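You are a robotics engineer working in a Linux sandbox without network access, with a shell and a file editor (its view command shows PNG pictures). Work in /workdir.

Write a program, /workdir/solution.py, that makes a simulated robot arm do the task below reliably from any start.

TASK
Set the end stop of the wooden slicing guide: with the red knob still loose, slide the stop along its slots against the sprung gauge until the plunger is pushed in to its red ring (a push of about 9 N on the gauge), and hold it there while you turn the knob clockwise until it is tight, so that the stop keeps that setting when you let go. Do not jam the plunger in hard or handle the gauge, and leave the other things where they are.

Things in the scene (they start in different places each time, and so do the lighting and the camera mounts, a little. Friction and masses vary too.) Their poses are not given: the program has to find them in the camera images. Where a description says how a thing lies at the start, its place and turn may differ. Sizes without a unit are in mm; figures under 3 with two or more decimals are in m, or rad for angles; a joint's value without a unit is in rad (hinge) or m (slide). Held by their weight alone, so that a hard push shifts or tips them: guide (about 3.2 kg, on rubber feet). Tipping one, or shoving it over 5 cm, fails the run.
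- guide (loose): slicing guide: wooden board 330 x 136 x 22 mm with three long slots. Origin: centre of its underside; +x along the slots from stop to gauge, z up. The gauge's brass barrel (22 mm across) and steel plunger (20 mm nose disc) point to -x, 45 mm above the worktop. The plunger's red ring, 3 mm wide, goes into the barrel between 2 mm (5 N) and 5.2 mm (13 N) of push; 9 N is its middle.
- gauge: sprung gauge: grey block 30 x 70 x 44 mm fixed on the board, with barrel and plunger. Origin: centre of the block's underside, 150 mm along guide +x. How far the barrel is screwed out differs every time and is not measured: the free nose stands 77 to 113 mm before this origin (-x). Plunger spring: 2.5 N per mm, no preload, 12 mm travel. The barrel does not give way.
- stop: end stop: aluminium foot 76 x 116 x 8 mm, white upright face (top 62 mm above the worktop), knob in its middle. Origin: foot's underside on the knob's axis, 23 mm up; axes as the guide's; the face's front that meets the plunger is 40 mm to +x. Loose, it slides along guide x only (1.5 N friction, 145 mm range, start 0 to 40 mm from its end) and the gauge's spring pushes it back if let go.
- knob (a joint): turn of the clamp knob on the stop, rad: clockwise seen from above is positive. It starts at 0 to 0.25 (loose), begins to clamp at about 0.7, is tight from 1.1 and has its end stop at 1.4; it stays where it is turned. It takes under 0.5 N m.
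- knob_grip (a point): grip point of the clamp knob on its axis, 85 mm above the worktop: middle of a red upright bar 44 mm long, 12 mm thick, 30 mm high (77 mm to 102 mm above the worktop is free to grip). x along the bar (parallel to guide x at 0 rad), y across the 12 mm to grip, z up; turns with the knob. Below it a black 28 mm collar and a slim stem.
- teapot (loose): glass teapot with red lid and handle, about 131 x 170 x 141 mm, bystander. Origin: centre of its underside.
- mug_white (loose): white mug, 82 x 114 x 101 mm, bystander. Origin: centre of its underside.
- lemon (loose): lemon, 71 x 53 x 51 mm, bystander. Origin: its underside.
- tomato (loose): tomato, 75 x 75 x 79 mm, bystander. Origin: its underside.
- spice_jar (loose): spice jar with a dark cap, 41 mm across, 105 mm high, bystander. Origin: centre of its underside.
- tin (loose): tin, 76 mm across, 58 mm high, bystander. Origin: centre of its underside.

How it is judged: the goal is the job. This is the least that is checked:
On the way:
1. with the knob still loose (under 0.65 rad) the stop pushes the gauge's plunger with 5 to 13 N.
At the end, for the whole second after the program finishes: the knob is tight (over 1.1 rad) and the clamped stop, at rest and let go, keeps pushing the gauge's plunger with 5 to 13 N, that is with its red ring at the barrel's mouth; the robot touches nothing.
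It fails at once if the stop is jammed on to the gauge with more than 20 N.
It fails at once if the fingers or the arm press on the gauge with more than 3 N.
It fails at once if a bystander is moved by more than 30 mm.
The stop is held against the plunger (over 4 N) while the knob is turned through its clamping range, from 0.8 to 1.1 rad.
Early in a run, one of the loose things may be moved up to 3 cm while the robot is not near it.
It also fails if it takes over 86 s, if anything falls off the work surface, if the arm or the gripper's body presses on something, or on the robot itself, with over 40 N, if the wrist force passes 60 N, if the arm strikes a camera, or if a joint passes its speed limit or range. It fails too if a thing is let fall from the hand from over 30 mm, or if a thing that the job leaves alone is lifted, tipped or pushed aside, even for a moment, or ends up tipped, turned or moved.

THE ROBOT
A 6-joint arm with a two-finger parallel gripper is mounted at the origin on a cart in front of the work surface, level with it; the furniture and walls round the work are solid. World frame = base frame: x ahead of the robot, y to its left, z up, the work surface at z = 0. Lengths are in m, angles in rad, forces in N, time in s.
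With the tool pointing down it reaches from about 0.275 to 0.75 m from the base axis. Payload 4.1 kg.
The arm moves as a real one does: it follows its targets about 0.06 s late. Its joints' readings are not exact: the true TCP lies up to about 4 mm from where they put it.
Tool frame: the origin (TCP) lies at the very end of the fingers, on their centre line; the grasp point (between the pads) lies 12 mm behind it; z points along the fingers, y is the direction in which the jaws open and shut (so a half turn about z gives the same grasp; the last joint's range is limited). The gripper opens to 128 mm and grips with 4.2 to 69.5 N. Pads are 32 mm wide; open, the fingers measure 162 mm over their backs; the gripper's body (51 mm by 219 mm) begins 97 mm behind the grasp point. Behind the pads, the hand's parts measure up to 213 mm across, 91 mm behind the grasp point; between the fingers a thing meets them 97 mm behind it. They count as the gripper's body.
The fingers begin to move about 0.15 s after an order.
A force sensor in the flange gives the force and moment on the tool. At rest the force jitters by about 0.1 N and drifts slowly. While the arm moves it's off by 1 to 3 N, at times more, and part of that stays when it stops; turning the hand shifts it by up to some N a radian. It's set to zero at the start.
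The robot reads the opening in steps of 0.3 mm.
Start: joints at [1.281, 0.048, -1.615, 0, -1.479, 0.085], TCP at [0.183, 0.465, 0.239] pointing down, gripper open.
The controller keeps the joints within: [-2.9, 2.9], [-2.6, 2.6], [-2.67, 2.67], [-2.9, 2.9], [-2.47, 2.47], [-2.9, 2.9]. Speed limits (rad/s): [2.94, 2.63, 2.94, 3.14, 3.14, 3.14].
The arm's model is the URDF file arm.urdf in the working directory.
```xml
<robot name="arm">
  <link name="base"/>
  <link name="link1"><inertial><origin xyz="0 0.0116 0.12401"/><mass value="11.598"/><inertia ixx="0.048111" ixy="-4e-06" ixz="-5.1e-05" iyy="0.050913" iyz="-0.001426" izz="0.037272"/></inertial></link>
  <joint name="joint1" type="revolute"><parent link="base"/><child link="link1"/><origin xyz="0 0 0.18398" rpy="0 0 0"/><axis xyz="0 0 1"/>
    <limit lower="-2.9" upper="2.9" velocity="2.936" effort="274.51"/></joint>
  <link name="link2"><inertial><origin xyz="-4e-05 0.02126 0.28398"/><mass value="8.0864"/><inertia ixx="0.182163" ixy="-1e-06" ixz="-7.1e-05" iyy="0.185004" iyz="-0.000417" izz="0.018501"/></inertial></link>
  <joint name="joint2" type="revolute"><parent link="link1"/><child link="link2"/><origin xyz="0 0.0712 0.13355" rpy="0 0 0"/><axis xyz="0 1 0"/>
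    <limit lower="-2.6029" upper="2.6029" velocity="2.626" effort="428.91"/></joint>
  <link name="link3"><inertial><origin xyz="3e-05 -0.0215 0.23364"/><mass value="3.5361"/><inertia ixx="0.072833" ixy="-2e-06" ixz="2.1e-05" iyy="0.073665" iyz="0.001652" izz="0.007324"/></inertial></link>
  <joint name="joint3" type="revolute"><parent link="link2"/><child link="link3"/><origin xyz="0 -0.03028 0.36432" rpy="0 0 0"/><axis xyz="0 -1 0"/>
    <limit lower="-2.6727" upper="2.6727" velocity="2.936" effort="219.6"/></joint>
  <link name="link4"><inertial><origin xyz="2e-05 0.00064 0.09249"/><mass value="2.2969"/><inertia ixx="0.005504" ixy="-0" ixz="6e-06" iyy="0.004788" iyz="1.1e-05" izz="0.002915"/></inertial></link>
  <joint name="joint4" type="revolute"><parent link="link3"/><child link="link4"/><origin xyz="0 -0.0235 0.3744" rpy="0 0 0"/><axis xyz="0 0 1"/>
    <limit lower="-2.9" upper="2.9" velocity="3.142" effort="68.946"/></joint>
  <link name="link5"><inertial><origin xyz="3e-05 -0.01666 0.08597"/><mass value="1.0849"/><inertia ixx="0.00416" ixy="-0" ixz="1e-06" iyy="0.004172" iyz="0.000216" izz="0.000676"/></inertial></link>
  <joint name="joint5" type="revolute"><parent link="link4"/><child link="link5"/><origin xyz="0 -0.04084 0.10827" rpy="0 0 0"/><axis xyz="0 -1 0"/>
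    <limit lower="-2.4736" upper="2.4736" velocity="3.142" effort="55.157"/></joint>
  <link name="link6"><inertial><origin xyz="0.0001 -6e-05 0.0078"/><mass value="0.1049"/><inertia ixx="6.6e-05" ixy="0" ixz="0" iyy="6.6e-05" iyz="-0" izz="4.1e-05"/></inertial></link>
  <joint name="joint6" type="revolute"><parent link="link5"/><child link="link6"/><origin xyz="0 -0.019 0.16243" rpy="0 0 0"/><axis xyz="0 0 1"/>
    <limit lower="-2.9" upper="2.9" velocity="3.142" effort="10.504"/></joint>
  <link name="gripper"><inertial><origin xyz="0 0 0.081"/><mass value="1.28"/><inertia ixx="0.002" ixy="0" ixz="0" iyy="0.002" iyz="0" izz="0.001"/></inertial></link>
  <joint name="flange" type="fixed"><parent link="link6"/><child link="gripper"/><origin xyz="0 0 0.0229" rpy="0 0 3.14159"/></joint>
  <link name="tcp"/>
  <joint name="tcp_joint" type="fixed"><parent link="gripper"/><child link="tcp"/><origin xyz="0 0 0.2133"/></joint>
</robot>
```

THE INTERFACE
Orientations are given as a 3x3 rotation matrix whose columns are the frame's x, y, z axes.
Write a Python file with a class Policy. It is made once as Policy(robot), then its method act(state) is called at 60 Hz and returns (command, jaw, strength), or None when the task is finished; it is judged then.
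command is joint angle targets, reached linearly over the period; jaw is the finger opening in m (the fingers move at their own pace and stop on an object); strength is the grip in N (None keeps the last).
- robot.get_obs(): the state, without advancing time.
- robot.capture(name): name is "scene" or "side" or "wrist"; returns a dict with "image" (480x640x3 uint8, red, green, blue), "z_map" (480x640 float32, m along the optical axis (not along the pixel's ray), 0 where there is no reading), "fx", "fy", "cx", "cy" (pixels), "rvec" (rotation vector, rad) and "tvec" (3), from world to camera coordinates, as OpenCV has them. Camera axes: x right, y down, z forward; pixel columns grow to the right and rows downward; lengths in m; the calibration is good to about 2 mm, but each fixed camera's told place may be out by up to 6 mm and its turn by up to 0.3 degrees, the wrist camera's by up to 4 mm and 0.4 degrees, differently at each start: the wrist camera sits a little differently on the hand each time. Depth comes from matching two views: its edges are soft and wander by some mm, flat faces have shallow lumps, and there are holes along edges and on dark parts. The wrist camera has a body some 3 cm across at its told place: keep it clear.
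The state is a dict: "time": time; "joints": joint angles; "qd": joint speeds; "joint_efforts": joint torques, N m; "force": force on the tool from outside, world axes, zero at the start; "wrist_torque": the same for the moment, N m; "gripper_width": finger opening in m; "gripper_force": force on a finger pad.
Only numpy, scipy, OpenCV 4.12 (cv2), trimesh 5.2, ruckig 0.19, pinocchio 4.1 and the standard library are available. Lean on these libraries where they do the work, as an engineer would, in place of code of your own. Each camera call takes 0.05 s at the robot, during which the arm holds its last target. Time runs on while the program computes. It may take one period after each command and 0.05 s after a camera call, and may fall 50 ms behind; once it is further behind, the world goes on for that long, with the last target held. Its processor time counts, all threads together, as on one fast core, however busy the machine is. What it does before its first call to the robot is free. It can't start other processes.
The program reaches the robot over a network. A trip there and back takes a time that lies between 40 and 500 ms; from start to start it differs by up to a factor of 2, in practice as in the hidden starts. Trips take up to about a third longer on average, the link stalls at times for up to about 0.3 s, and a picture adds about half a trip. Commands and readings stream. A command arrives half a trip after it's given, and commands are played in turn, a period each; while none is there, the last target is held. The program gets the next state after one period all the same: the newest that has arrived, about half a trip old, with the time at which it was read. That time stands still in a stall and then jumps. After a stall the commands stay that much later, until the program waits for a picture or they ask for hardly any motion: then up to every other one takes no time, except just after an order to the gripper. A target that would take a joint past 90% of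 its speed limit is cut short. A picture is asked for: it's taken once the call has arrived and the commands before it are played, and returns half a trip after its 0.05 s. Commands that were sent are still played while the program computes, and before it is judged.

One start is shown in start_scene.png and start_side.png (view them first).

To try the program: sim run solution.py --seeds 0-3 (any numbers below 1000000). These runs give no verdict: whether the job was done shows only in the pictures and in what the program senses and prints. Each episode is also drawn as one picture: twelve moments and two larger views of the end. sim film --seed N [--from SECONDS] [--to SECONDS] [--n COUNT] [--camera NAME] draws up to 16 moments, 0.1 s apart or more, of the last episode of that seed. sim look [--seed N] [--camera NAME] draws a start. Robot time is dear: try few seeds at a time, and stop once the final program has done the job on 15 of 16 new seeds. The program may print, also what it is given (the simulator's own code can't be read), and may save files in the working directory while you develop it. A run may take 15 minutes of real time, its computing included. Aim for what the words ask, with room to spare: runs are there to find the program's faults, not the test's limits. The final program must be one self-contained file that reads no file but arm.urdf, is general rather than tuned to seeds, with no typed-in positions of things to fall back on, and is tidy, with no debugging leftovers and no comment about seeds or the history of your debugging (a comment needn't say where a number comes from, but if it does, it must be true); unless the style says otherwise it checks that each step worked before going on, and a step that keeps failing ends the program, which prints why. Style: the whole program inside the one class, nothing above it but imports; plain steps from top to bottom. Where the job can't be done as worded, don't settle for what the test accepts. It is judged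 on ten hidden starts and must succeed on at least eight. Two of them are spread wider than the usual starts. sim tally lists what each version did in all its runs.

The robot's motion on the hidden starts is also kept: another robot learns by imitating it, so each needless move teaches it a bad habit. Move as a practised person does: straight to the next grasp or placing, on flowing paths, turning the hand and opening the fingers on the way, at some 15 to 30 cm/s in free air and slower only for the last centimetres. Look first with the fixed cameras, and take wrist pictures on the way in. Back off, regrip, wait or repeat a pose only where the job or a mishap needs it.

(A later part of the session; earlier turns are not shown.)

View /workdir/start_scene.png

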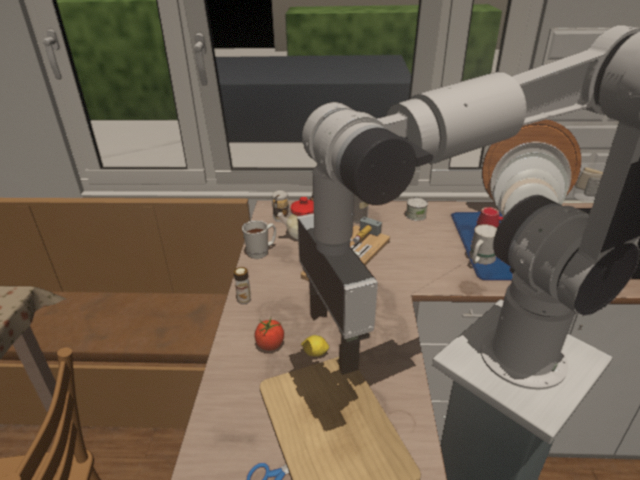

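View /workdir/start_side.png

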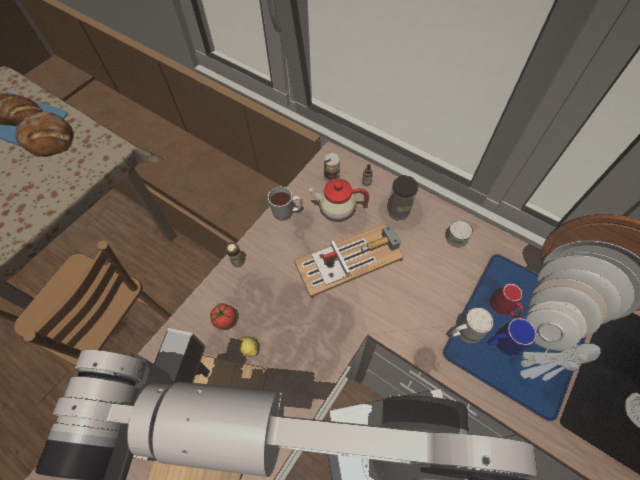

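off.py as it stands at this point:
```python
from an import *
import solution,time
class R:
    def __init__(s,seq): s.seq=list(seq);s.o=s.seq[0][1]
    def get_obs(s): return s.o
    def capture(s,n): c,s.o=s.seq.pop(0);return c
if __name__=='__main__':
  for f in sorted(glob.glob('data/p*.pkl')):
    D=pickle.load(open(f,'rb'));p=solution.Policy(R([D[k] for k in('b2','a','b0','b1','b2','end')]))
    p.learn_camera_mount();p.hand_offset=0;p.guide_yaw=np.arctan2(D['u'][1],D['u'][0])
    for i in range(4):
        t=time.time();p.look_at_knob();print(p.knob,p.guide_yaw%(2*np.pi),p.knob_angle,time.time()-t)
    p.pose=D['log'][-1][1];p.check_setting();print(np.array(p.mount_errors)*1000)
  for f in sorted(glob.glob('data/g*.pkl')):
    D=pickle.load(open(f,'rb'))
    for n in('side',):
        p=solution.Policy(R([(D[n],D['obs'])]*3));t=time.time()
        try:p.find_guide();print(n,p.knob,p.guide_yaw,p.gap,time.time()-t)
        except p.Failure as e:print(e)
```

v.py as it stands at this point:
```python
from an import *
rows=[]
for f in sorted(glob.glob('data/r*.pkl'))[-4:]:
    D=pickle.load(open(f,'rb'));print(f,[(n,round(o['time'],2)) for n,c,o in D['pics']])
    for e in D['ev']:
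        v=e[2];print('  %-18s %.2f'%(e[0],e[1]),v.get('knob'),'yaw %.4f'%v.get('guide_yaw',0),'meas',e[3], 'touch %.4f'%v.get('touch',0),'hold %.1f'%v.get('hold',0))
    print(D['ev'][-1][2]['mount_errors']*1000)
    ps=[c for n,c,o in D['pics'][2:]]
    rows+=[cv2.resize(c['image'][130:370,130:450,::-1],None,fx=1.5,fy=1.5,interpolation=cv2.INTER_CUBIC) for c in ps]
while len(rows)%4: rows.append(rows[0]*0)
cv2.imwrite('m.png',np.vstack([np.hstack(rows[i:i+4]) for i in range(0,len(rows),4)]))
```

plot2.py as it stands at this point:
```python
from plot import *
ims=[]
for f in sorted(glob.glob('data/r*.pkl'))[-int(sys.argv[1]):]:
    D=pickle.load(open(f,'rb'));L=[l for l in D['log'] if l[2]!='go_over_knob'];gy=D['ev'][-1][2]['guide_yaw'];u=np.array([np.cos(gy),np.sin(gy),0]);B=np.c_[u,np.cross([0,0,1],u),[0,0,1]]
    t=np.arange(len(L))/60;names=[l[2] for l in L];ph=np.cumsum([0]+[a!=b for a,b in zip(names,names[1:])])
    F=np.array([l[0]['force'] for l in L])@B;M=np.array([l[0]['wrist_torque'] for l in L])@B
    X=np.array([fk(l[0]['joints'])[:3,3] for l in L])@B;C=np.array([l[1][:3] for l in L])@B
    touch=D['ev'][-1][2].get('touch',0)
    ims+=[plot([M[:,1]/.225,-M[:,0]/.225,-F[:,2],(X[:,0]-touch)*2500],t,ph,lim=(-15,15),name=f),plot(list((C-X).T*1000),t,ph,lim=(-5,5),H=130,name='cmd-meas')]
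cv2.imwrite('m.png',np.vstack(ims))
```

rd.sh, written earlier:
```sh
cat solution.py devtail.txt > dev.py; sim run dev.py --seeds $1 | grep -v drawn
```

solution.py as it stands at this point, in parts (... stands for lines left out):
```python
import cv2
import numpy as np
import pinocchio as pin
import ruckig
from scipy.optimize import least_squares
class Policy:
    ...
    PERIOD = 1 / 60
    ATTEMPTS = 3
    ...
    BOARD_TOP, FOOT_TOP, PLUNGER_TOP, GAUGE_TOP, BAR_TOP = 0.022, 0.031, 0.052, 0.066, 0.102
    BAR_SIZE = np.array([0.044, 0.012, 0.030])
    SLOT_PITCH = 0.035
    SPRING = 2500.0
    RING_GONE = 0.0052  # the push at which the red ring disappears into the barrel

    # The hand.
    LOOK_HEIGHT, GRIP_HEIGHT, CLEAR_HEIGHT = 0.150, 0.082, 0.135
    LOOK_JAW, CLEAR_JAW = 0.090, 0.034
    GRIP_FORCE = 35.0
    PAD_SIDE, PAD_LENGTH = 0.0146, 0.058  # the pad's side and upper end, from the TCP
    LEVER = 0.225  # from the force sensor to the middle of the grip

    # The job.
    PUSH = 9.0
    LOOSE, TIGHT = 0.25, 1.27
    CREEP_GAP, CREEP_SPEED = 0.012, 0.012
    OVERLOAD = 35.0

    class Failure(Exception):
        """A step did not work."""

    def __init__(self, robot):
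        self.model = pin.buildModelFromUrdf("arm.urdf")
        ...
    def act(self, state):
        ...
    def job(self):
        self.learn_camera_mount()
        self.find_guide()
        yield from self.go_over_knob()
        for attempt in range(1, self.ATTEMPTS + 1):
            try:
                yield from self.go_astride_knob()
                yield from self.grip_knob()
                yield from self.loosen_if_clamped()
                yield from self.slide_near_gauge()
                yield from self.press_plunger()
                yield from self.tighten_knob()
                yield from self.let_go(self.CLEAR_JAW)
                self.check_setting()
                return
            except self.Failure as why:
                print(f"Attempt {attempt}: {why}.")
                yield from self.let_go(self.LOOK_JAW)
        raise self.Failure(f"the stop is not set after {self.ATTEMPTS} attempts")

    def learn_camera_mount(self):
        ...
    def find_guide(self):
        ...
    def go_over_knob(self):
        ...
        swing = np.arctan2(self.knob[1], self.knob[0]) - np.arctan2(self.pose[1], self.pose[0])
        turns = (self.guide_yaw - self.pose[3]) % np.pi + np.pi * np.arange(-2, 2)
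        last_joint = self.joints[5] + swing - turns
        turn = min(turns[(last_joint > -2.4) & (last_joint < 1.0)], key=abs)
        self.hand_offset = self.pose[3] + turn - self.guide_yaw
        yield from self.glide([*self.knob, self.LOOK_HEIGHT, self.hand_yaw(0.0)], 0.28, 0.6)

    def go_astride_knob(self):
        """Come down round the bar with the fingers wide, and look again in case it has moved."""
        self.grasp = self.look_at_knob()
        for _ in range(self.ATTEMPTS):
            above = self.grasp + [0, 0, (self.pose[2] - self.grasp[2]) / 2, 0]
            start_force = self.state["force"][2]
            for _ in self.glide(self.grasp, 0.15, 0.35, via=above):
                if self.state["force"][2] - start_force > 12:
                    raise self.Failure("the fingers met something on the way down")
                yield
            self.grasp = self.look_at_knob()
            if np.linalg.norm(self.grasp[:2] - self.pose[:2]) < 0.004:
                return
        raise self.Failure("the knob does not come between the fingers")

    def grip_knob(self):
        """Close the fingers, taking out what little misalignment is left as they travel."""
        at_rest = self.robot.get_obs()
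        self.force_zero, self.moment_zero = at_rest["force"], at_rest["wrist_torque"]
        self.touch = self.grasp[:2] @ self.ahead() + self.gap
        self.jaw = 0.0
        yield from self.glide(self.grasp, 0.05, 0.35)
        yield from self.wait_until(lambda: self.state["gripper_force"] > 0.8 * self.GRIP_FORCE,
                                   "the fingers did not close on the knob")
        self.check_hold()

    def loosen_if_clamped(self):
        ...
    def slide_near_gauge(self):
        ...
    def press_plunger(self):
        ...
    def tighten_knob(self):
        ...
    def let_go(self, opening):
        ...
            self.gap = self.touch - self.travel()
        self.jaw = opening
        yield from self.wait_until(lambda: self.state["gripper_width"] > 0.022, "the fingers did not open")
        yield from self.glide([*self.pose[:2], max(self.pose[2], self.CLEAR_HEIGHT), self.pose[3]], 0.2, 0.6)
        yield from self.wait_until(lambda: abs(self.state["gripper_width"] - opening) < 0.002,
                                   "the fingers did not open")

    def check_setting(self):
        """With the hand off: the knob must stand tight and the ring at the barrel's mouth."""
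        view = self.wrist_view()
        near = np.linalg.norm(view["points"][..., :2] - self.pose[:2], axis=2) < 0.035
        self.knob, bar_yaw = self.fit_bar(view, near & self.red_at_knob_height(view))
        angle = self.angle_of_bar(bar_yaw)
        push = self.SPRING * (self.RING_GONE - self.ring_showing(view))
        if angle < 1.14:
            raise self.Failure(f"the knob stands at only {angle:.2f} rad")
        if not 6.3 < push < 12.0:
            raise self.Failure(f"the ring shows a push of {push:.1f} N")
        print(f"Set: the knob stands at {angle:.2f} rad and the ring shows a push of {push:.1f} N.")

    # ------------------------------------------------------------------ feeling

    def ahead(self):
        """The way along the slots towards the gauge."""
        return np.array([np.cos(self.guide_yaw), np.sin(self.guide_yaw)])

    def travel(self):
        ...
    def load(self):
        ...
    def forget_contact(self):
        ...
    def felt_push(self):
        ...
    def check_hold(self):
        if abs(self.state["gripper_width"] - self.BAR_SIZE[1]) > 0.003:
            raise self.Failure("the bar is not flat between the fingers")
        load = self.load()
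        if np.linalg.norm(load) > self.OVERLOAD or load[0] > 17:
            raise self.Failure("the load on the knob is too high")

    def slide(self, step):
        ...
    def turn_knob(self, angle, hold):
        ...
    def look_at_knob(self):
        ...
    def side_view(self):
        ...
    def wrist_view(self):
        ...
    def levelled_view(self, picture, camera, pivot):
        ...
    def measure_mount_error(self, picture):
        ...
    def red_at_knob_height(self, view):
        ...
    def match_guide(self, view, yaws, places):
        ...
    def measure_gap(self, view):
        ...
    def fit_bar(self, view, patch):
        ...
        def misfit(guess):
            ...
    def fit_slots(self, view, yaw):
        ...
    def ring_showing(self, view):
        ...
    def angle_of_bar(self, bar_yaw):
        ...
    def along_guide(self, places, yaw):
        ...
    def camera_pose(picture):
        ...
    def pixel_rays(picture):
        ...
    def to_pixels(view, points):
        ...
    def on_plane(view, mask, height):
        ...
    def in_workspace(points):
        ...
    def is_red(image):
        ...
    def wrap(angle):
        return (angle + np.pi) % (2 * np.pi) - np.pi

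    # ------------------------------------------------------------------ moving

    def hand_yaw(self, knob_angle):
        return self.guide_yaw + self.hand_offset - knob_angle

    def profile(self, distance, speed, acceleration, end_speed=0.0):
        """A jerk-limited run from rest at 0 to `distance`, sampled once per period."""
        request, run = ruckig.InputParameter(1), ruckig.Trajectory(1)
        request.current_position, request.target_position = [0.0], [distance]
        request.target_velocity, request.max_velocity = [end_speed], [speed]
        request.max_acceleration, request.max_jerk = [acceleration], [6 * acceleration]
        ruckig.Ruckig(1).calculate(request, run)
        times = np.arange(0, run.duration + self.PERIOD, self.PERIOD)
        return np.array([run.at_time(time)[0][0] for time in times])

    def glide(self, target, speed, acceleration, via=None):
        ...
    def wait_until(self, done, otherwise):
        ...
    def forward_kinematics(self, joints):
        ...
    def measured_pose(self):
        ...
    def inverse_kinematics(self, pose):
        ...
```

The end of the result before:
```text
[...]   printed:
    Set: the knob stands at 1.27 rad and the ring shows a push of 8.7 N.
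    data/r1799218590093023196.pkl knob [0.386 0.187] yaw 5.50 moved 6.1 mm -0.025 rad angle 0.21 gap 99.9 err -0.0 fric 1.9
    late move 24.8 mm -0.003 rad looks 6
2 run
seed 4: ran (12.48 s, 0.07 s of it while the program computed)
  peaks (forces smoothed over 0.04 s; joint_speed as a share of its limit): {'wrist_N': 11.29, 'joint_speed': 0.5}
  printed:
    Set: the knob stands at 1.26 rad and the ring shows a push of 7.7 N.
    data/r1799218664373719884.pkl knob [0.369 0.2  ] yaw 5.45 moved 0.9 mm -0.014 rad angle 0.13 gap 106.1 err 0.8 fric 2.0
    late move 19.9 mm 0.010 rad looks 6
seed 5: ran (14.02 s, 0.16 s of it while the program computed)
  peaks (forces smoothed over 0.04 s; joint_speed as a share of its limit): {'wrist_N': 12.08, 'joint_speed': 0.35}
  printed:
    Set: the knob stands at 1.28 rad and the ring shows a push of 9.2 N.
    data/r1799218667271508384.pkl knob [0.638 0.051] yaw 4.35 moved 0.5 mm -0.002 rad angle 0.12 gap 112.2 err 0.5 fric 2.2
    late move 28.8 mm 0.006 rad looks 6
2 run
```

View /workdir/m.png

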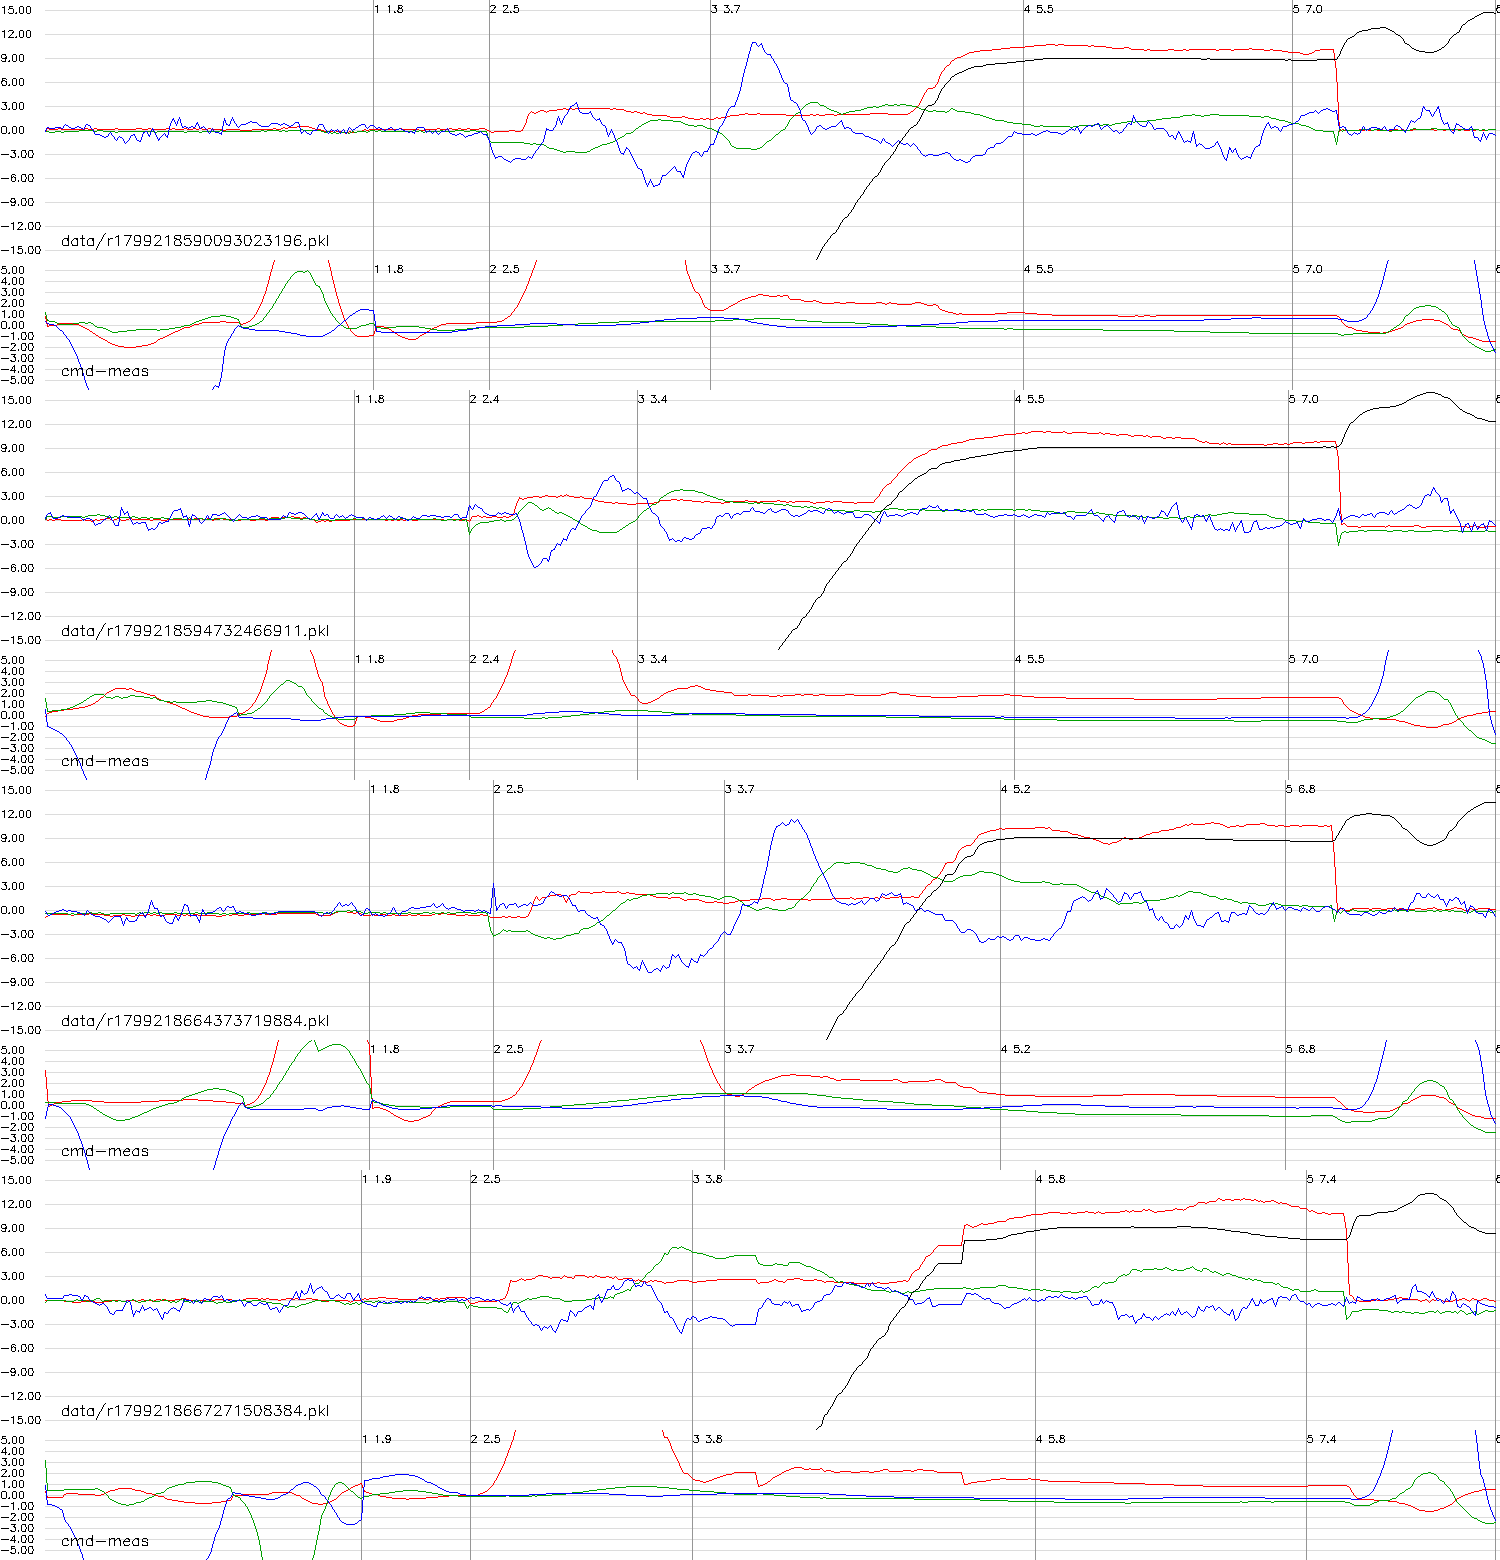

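```bash
cd /workdir; sim film --seed 5 --from 3.3 --to 4.8 --n 16 --camera wrist; cp solution.py probe.py; cat >> probe.py <<'E'

    def job(self):
        self.learn_camera_mount(); self.find_guide()
        g=self.glide; self.glide=lambda t,s,a,via=None: g(t,s*1.7,a*2.2,via)
        yield from self.go_over_knob()
        yield from self.glide(self.look_at_knob(),.1,.35)
        for i in range(14):
            self.look_at_knob(); print(round(self.robot.get_obs()['time'],2),self.knob.round(4),round(self.pose[2],3))
            for _ in range(8): yield
        yield from self.glide([*self.pose[:2],.135,self.pose[3]],.1,.3)
        for i in range(4):
            self.look_at_knob(); print(round(self.robot.get_obs()['time'],2),self.knob.round(4),round(self.pose[2],3))
            for _ in range(20): yield
E
sim run probe.py --seeds 5
```

```text
picture: /workdir/pics/part_4_5.png
seed 5: ran (11.66 s)
  peaks (forces smoothed over 0.04 s; joint_speed as a share of its limit): {'wrist_N': 3.94, 'joint_speed': 0.35}
  printed:
    3.49 [0.6375 0.0502] 0.081
    3.8 [0.6376 0.0503] 0.081
    4.08 [0.6376 0.0502] 0.081
    4.38 [0.6376 0.0502] 0.081
    4.67 [0.6376 0.0502] 0.081
    4.96 [0.6376 0.0502] 0.081
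    5.23 [0.6376 0.0502] 0.081
    5.51 [0.6376 0.0502] 0.081
    5.8 [0.6377 0.0503] 0.081
    6.09 [0.6376 0.0503] 0.081
    6.38 [0.6376 0.0502] 0.081
    6.67 [0.6376 0.0502] 0.081
    6.95 [0.6376 0.0503] 0.081
    7.24 [0.6375 0.0502] 0.081
    8.38 [0.6123 0.0628] 0.135
    8.88 [0.6123 0.0628] 0.135
    9.45 [0.6123 0.0628] 0.135
    9.96 [0.6123 0.0628] 0.135
seed 5 drawn, picture: /workdir/pics/film_17_5.png
1 run
```

View /workdir/pics/part_4_5.png

```bash
cd /workdir; sim film --seed 5 --from 7.2 --to 8.7 --n 16 --camera wrist
```

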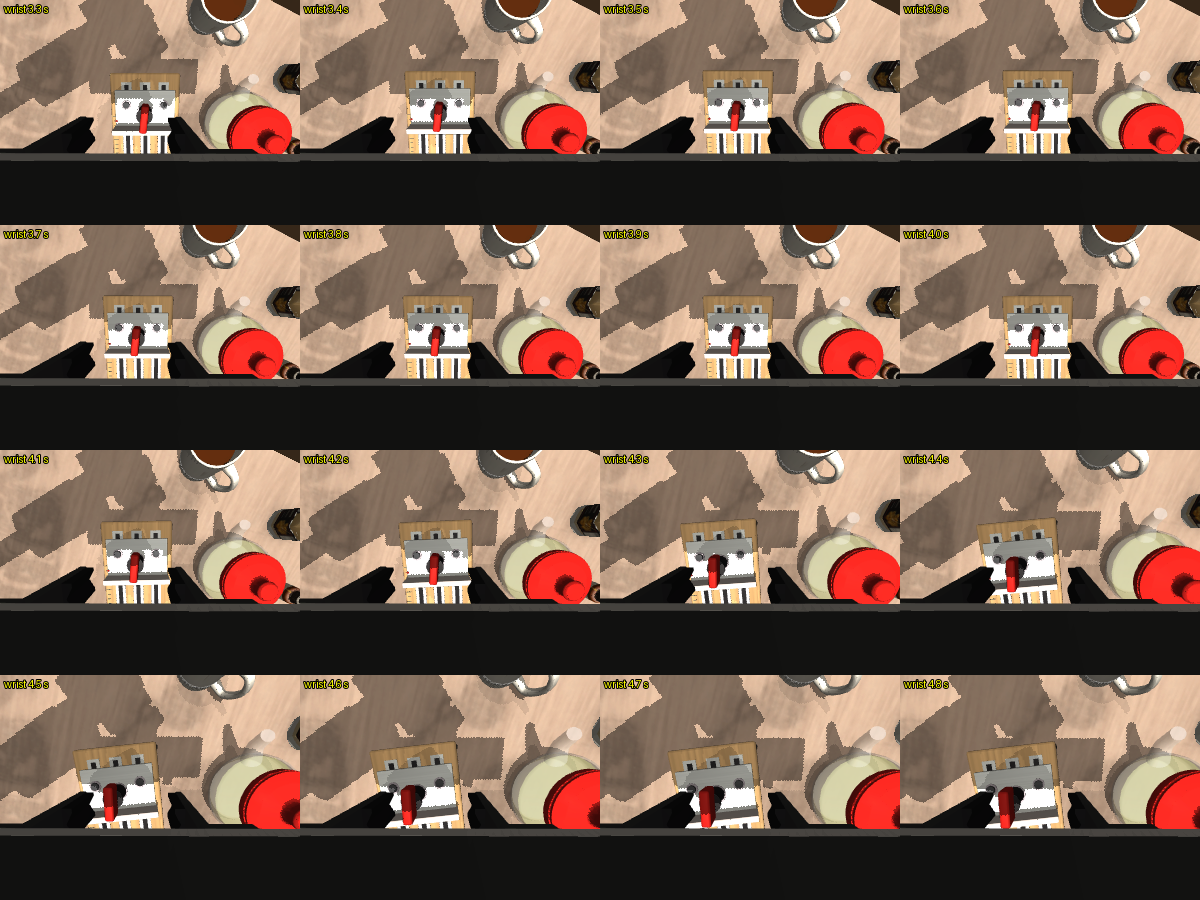

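```text
picture: /workdir/pics/part_5_5.png
```

View /workdir/pics/part_5_5.png

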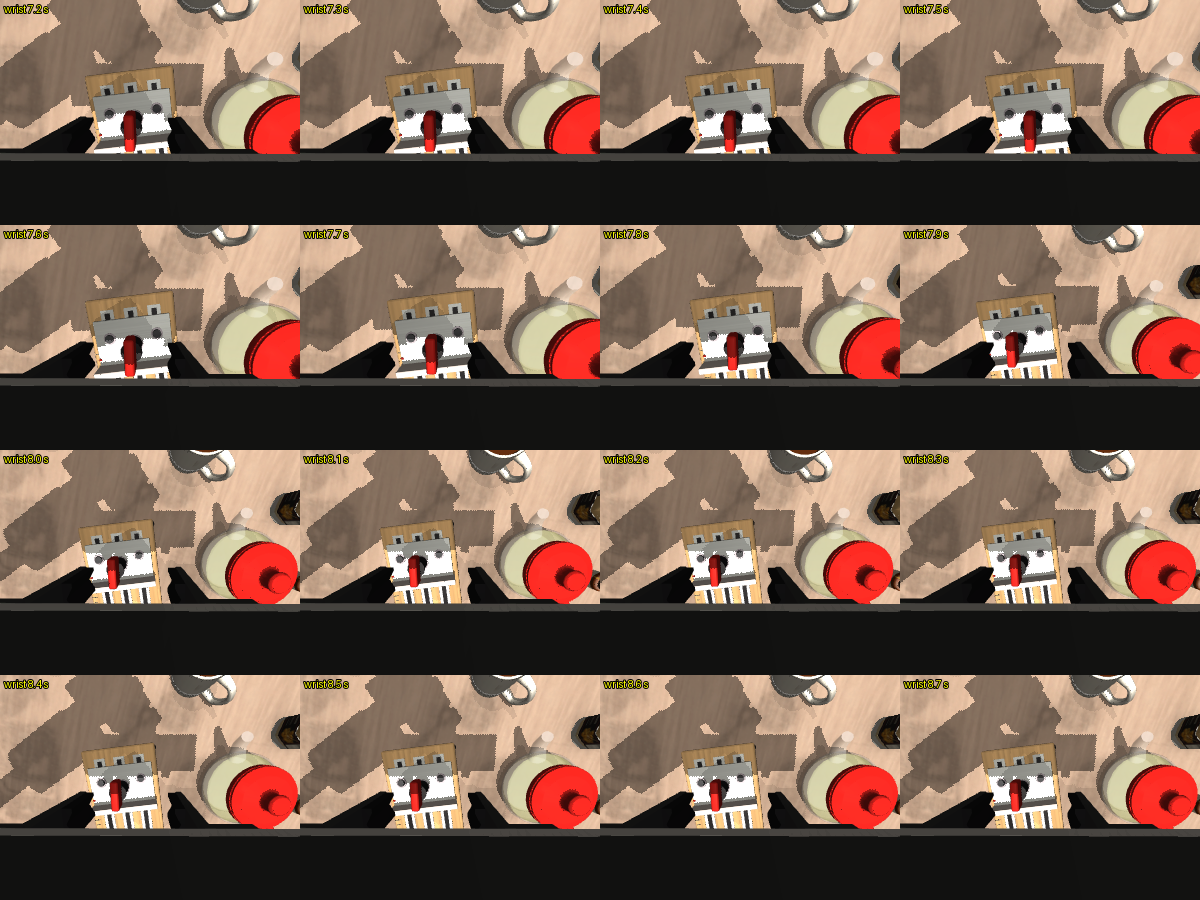

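```bash
cd /workdir; cat > v.py <<'E'
from off import *
for f in sorted(glob.glob('data/r*.pkl'))[-4:]:
    D=pickle.load(open(f,'rb'));W=[(c,o) for n,c,o in D['pics'] if n=='wrist']
    p=solution.Policy(R(W));p.learn_camera_mount();p.hand_offset=0;p.guide_yaw=float(D['ev'][-1][2]['guide_yaw'])
    for i in range(3):
        g=p.look_at_knob();print(g[:3]*1000,'%.4f %.3f'%(p.guide_yaw,p.knob_angle),end=' | ')
        if i==1:a=g
    d=(g-a)[:2]*1000;print('diff',d@p.ahead(),np.cross([*p.ahead(),0],[*d,0])[2])
E
python v.py
```

```text
[385.4603 193.3446  80.0031] 5.4726 0.209 | [409.024  182.068   80.1695] 5.5196 0.261 | [408.1381 183.3808  80.1574] 5.4691 0.214 | diff -1.5627245207931375 0.2572244166604103
[599.5665 106.8423  80.2318] 4.5217 0.154 | [601.9523  88.7299  80.2372] 4.5356 0.173 | [602.1425  89.4176  80.239 ] 4.5244 0.168 | diff -0.7111428968921312 0.0582844439961486
[370.0093 200.4785  79.7163] 5.4314 0.128 | [388.8077 190.0373  79.8707] 5.4998 0.203 | [387.6604 191.394   79.8601] 5.4416 0.142 | diff -1.7761834994449777 0.04831782526163586
[638.3456  51.2567  80.6046] 4.3434 0.116 | [611.637   61.6997  80.4017] 4.3812 0.166 | [611.5932  61.8753  80.4008] 4.3497 0.130 | diff -0.14862316381925578 -0.10329107827597855
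```

```bash
cd /workdir; cat > v.py <<'E'
from off import *
rows=[]
for f in sorted(glob.glob('data/r*.pkl'))[-4:]:
    D=pickle.load(open(f,'rb'));W=[(c,o) for n,c,o in D['pics'] if n=='wrist']
    p=solution.Policy(R(W));p.learn_camera_mount();p.hand_offset=0;p.guide_yaw=float(D['ev'][-1][2]['guide_yaw']);ims=[]
    op=p.on_plane
    def rec(v,m,h):
        if h<.03:
            im=v['image'][...,::-1].copy();im[m]=(255,0,255);ims.append(cv2.resize(im[110:360,120:480],None,fx=1.6,fy=1.6))
        return op(v,m,h)
    p.on_plane=rec
    for i in range(3): p.look_at_knob()
    rows.append(np.hstack(ims))
cv2.imwrite('m.png',np.vstack(rows))
E
python v.py
```

View /workdir/m.png

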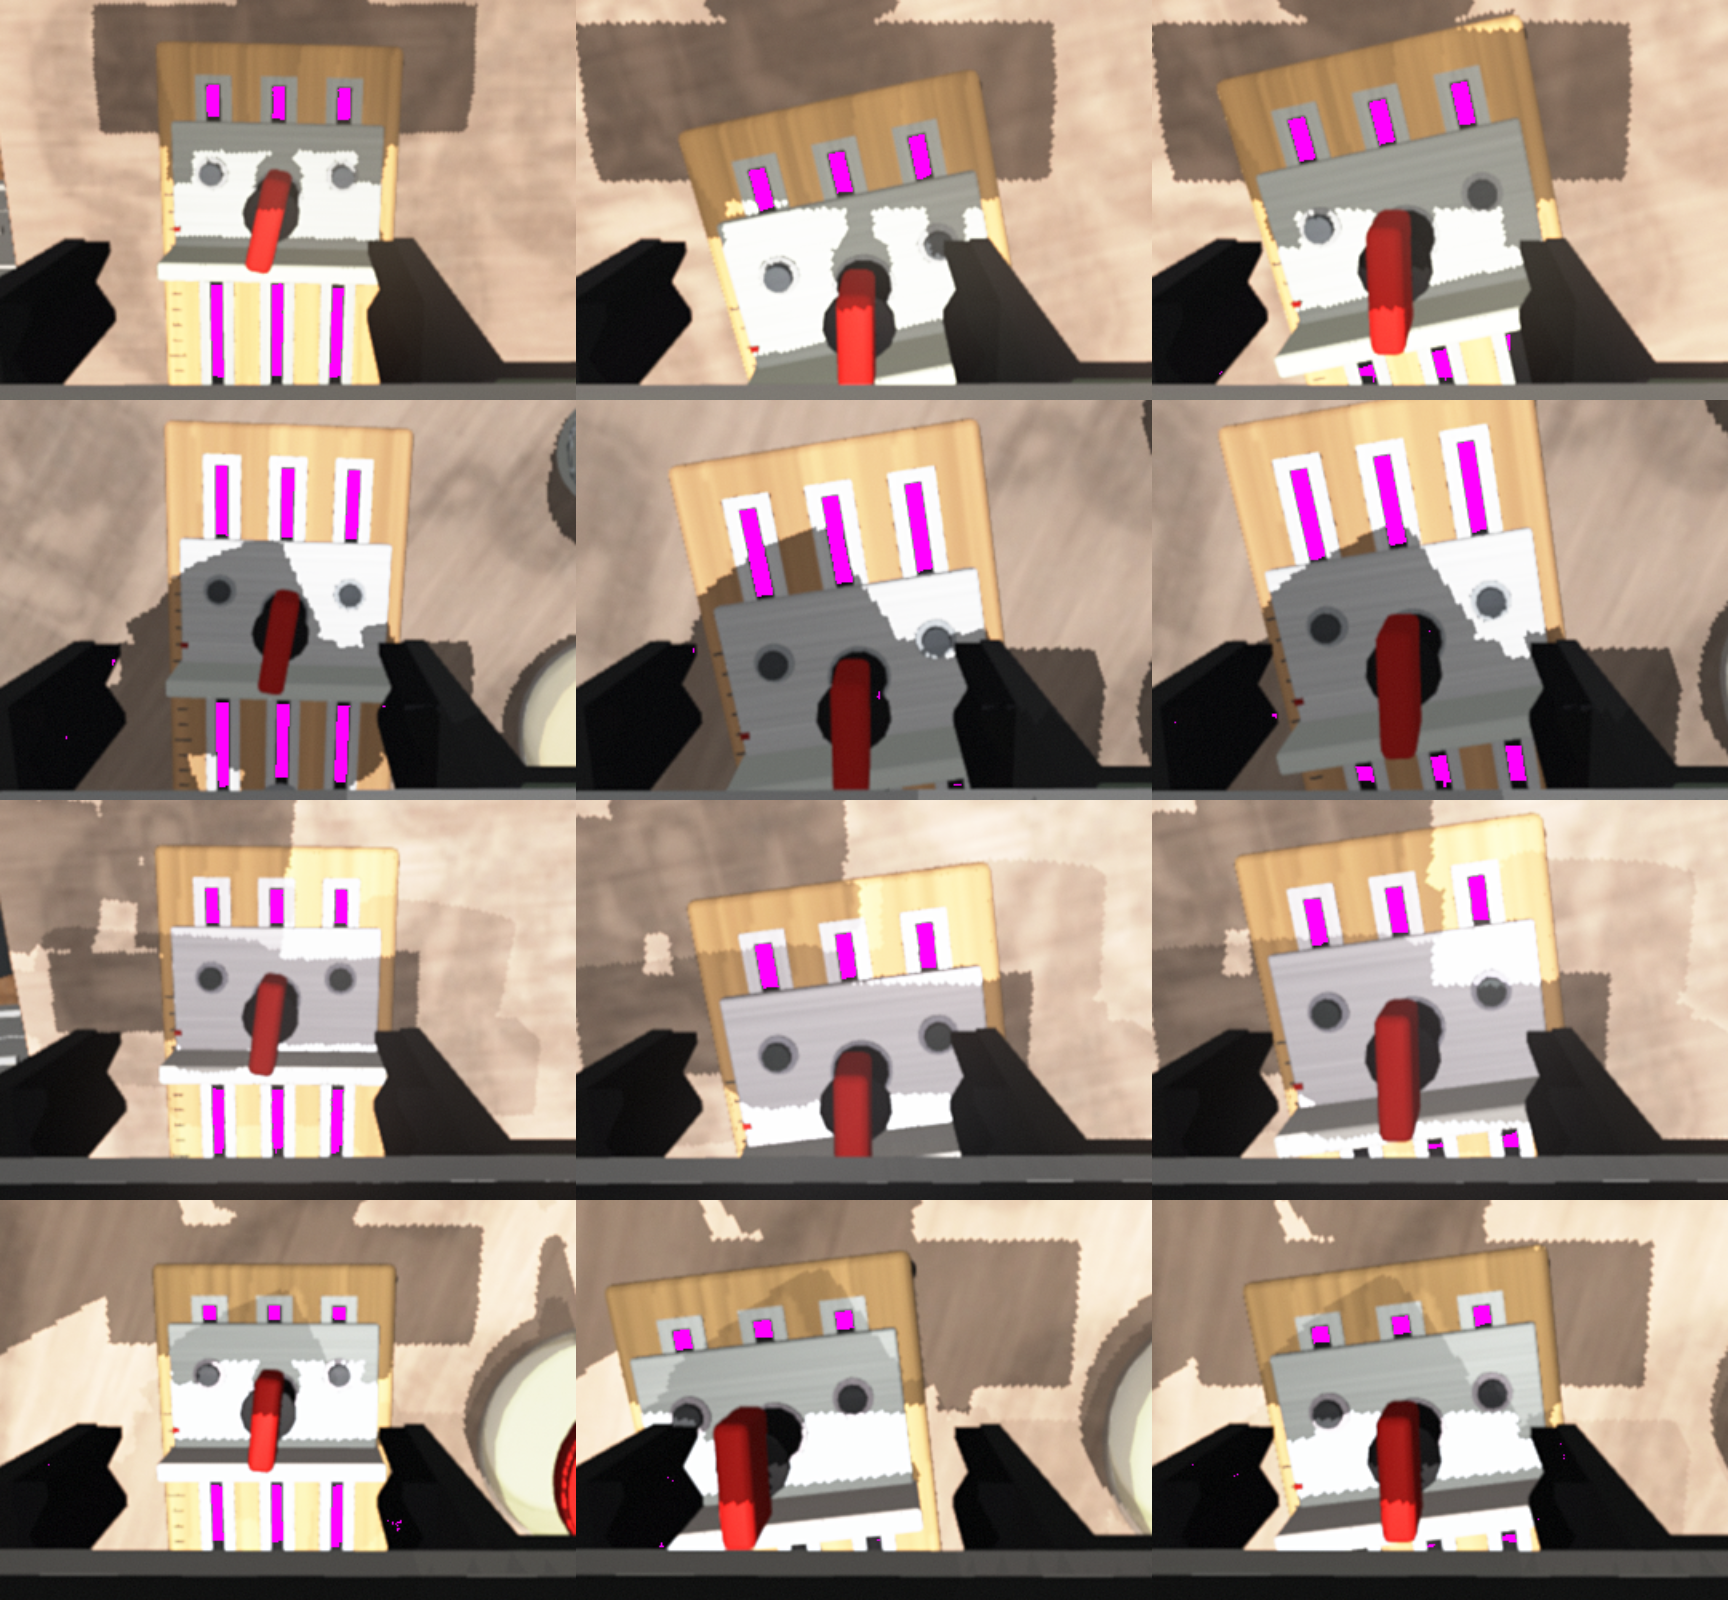

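```bash
cd /workdir; python - <<'E'
import re
s=open('solution.py').read()
def sub(name,new):
    global s
    m=re.search(r'    def %s\(.*?(?=\n    (def |@|# ---))'%name,s,re.S); assert m,name
    s=s[:m.start()]+new.lstrip('\n')+s[m.end():]
def rep(a,b):
    global s
    assert s.count(a)==1,a
    s=s.replace(a,b)
sub('go_astride_knob','''
    def go_astride_knob(self):
        """Come down round the bar with the fingers wide, and look again in case it has moved."""
        self.look_at_guide()
        for _ in range(self.ATTEMPTS):
            grasp = self.grasp()
            above = grasp + [0, 0, (self.pose[2] - grasp[2]) / 2, 0]
            start_force = self.state["force"][2]
            for _ in self.glide(grasp, 0.15, 0.35, via=above):
                if self.state["force"][2] - start_force > 12:
                    raise self.Failure("the fingers met something on the way down")
                yield
            _, angle = self.look_at_knob()
            if abs(angle - self.knob_angle) > 0.04:  # nothing has touched the knob: the guide has turned
                self.guide_yaw -= angle - self.knob_angle
            if np.linalg.norm(self.knob - self.pose[:2]) < 0.004:
                return
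        raise self.Failure("the knob does not come between the fingers")
''')
rep('self.grasp[:2] @ self.ahead()','self.knob @ self.ahead()')
rep('self.glide(self.grasp, 0.05','self.glide(self.grasp(), 0.05')
sub('look_at_knob','''
    def look_at_guide(self):
        """From above the knob: its place and turn, the way the slots run, the worktop's height."""
        view = self.wrist_view()
        _, yaw, patch = self.match_guide(
            view, self.guide_yaw + np.radians(np.arange(-18, 19, 1.5)), np.arange(-0.120, 0.045, 0.008))
        self.knob, bar_yaw = self.fit_bar(view, patch)
        self.guide_yaw = self.fit_slots(view, yaw)
        self.knob_angle = self.angle_of_bar(bar_yaw)
        self.worktop = view["level"]

    def look_at_knob(self):
        """Find the knob close under the hand. Gives the view and the knob's turn."""
        view = self.wrist_view()
        patch = self.red_at_knob_height(view)
        patch[patch] = np.linalg.norm(view["points"][patch][:, :2] - self.pose[:2], axis=1) < 0.055
        self.knob, bar_yaw = self.fit_bar(view, patch)
        return view, self.angle_of_bar(bar_yaw)
''')
sub('check_setting','''
    def check_setting(self):
        """With the hand off: the knob must stand tight and the ring at the barrel's mouth."""
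        view, angle = self.look_at_knob()
        if np.linalg.norm(self.knob - self.pose[:2]) > 0.008:  # moved: the fingers may hide the ring
            yield from self.glide([*self.knob, *self.pose[2:]], 0.15, 0.6)
            view, angle = self.look_at_knob()
        push = self.SPRING * (self.RING_GONE - self.ring_showing(view))
        if angle < 1.14:
            raise self.Failure(f"the knob stands at only {angle:.2f} rad")
        if not 6.3 < push < 12.0:
            raise self.Failure(f"the ring shows a push of {push:.1f} N")
        print(f"Set: the knob stands at {angle:.2f} rad and the ring shows a push of {push:.1f} N.")
''')
rep('                self.check_setting()','                yield from self.check_setting()')
rep('''    def profile(''','''    def grasp(self):
        """The hand's pose for gripping the bar as last seen."""
        return np.array([*self.knob, self.worktop + self.GRIP_HEIGHT, self.hand_yaw(self.knob_angle)])

    def profile(''')
rep('0.150, 0.082, 0.135','0.150, 0.081, 0.135')
rep('''        load = self.load()
        if np.linalg.norm(load) > self.OVERLOAD or load[0] > 17:''','''        if (abs(self.load()) > self.OVERLOAD).any():''')
rep('OVERLOAD = 35.0','OVERLOAD = (18.0, 14.0, 28.0)  # ahead, sideways, vertical')
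open('solution.py','w').write(s)
E
bash rd.sh 6-11; python plot2.py 6
```

View /workdir/m.png

```text
seed 6: ran (12.53 s, 0.1 s of it while the program computed)
  peaks (forces smoothed over 0.04 s; joint_speed as a share of its limit): {'wrist_N': 10.77, 'joint_speed': 0.35}
  printed:
    Set: the knob stands at 1.28 rad and the ring shows a push of 9.0 N.
    data/r1799219011668340543.pkl knob [0.537 0.096] yaw 4.56 moved 18.8 mm -0.026 rad angle 0.16 gap 63.4 err -2.2 fric 2.2
    late move 0.3 mm 0.000 rad looks 5
seed 7: ran (13.4 s, 0.09 s of it while the program computed)
  peaks (forces smoothed over 0.04 s; joint_speed as a share of its limit): {'wrist_N': 10.58, 'joint_speed': 0.35}
  printed:
    Set: the knob stands at 1.27 rad and the ring shows a push of 8.5 N.
    data/r1799219018990268227.pkl knob [0.592 0.184] yaw 4.50 moved 3.0 mm -0.007 rad angle 0.02 gap 84.2 err -0.0 fric 2.1
    late move 16.0 mm 0.000 rad looks 6
seed 8: ran (12.38 s, 0.1 s of it while the program computed)
  peaks (forces smoothed over 0.04 s; joint_speed as a share of its limit): {'wrist_N': 10.48, 'joint_speed': 0.35}
  printed:
    Set: the knob stands at 1.29 rad and the ring shows a push of 8.7 N.
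    data/r1799219010946533123.pkl knob [0.477 0.183] yaw 5.03 moved 21.1 mm -0.003 rad angle 0.11 gap 76.7 err -1.7 fric 2.1
    late move 0.4 mm 0.000 rad looks 5
seed 9: ran (12.77 s, 0.12 s of it while the program computed)
  peaks (forces smoothed over 0.04 s; joint_speed as a share of its limit): {'wrist_N': 15.38, 'joint_speed': 0.35}
  printed:
    Set: the knob stands at 1.24 rad and the ring shows a push of 9.8 N.
    data/r1799219014141721524.pkl knob [0.564 0.185] yaw 4.82 moved 19.3 mm 0.022 rad angle 0.18 gap 66.3 err -0.5 fric 2.1
    late move 6.4 mm 0.000 rad looks 6
seed 10: ran (13.84 s, 0.07 s of it while the program computed)
  peaks (forces smoothed over 0.04 s; joint_speed as a share of its limit): {'wrist_N': 9.86, 'joint_speed': 0.35}
  printed:
    Set: the knob stands at 1.27 rad and the ring shows a push of 8.7 N.
    data/r1799219063819395780.pkl knob [0.607 0.037] yaw 4.50 moved 3.9 mm 0.004 rad angle 0.19 gap 103.2 err 1.1 fric 2.1
    late move 21.0 mm 0.000 rad looks 6
seed 11: ran (12.87 s)
  peaks (forces smoothed over 0.04 s; joint_speed as a share of its limit): {'wrist_N': 11.21, 'joint_speed': 0.35}
  printed:
    Set: the knob stands at 1.28 rad and the ring shows a push of 9.0 N.
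    data/r1799219064988545097.pkl knob [0.592 0.008] yaw 4.45 moved 28.0 mm -0.003 rad angle 0.13 gap 88.8 err 0.5 fric 2.1
    late move 0.1 mm 0.000 rad looks 5
6 run
```

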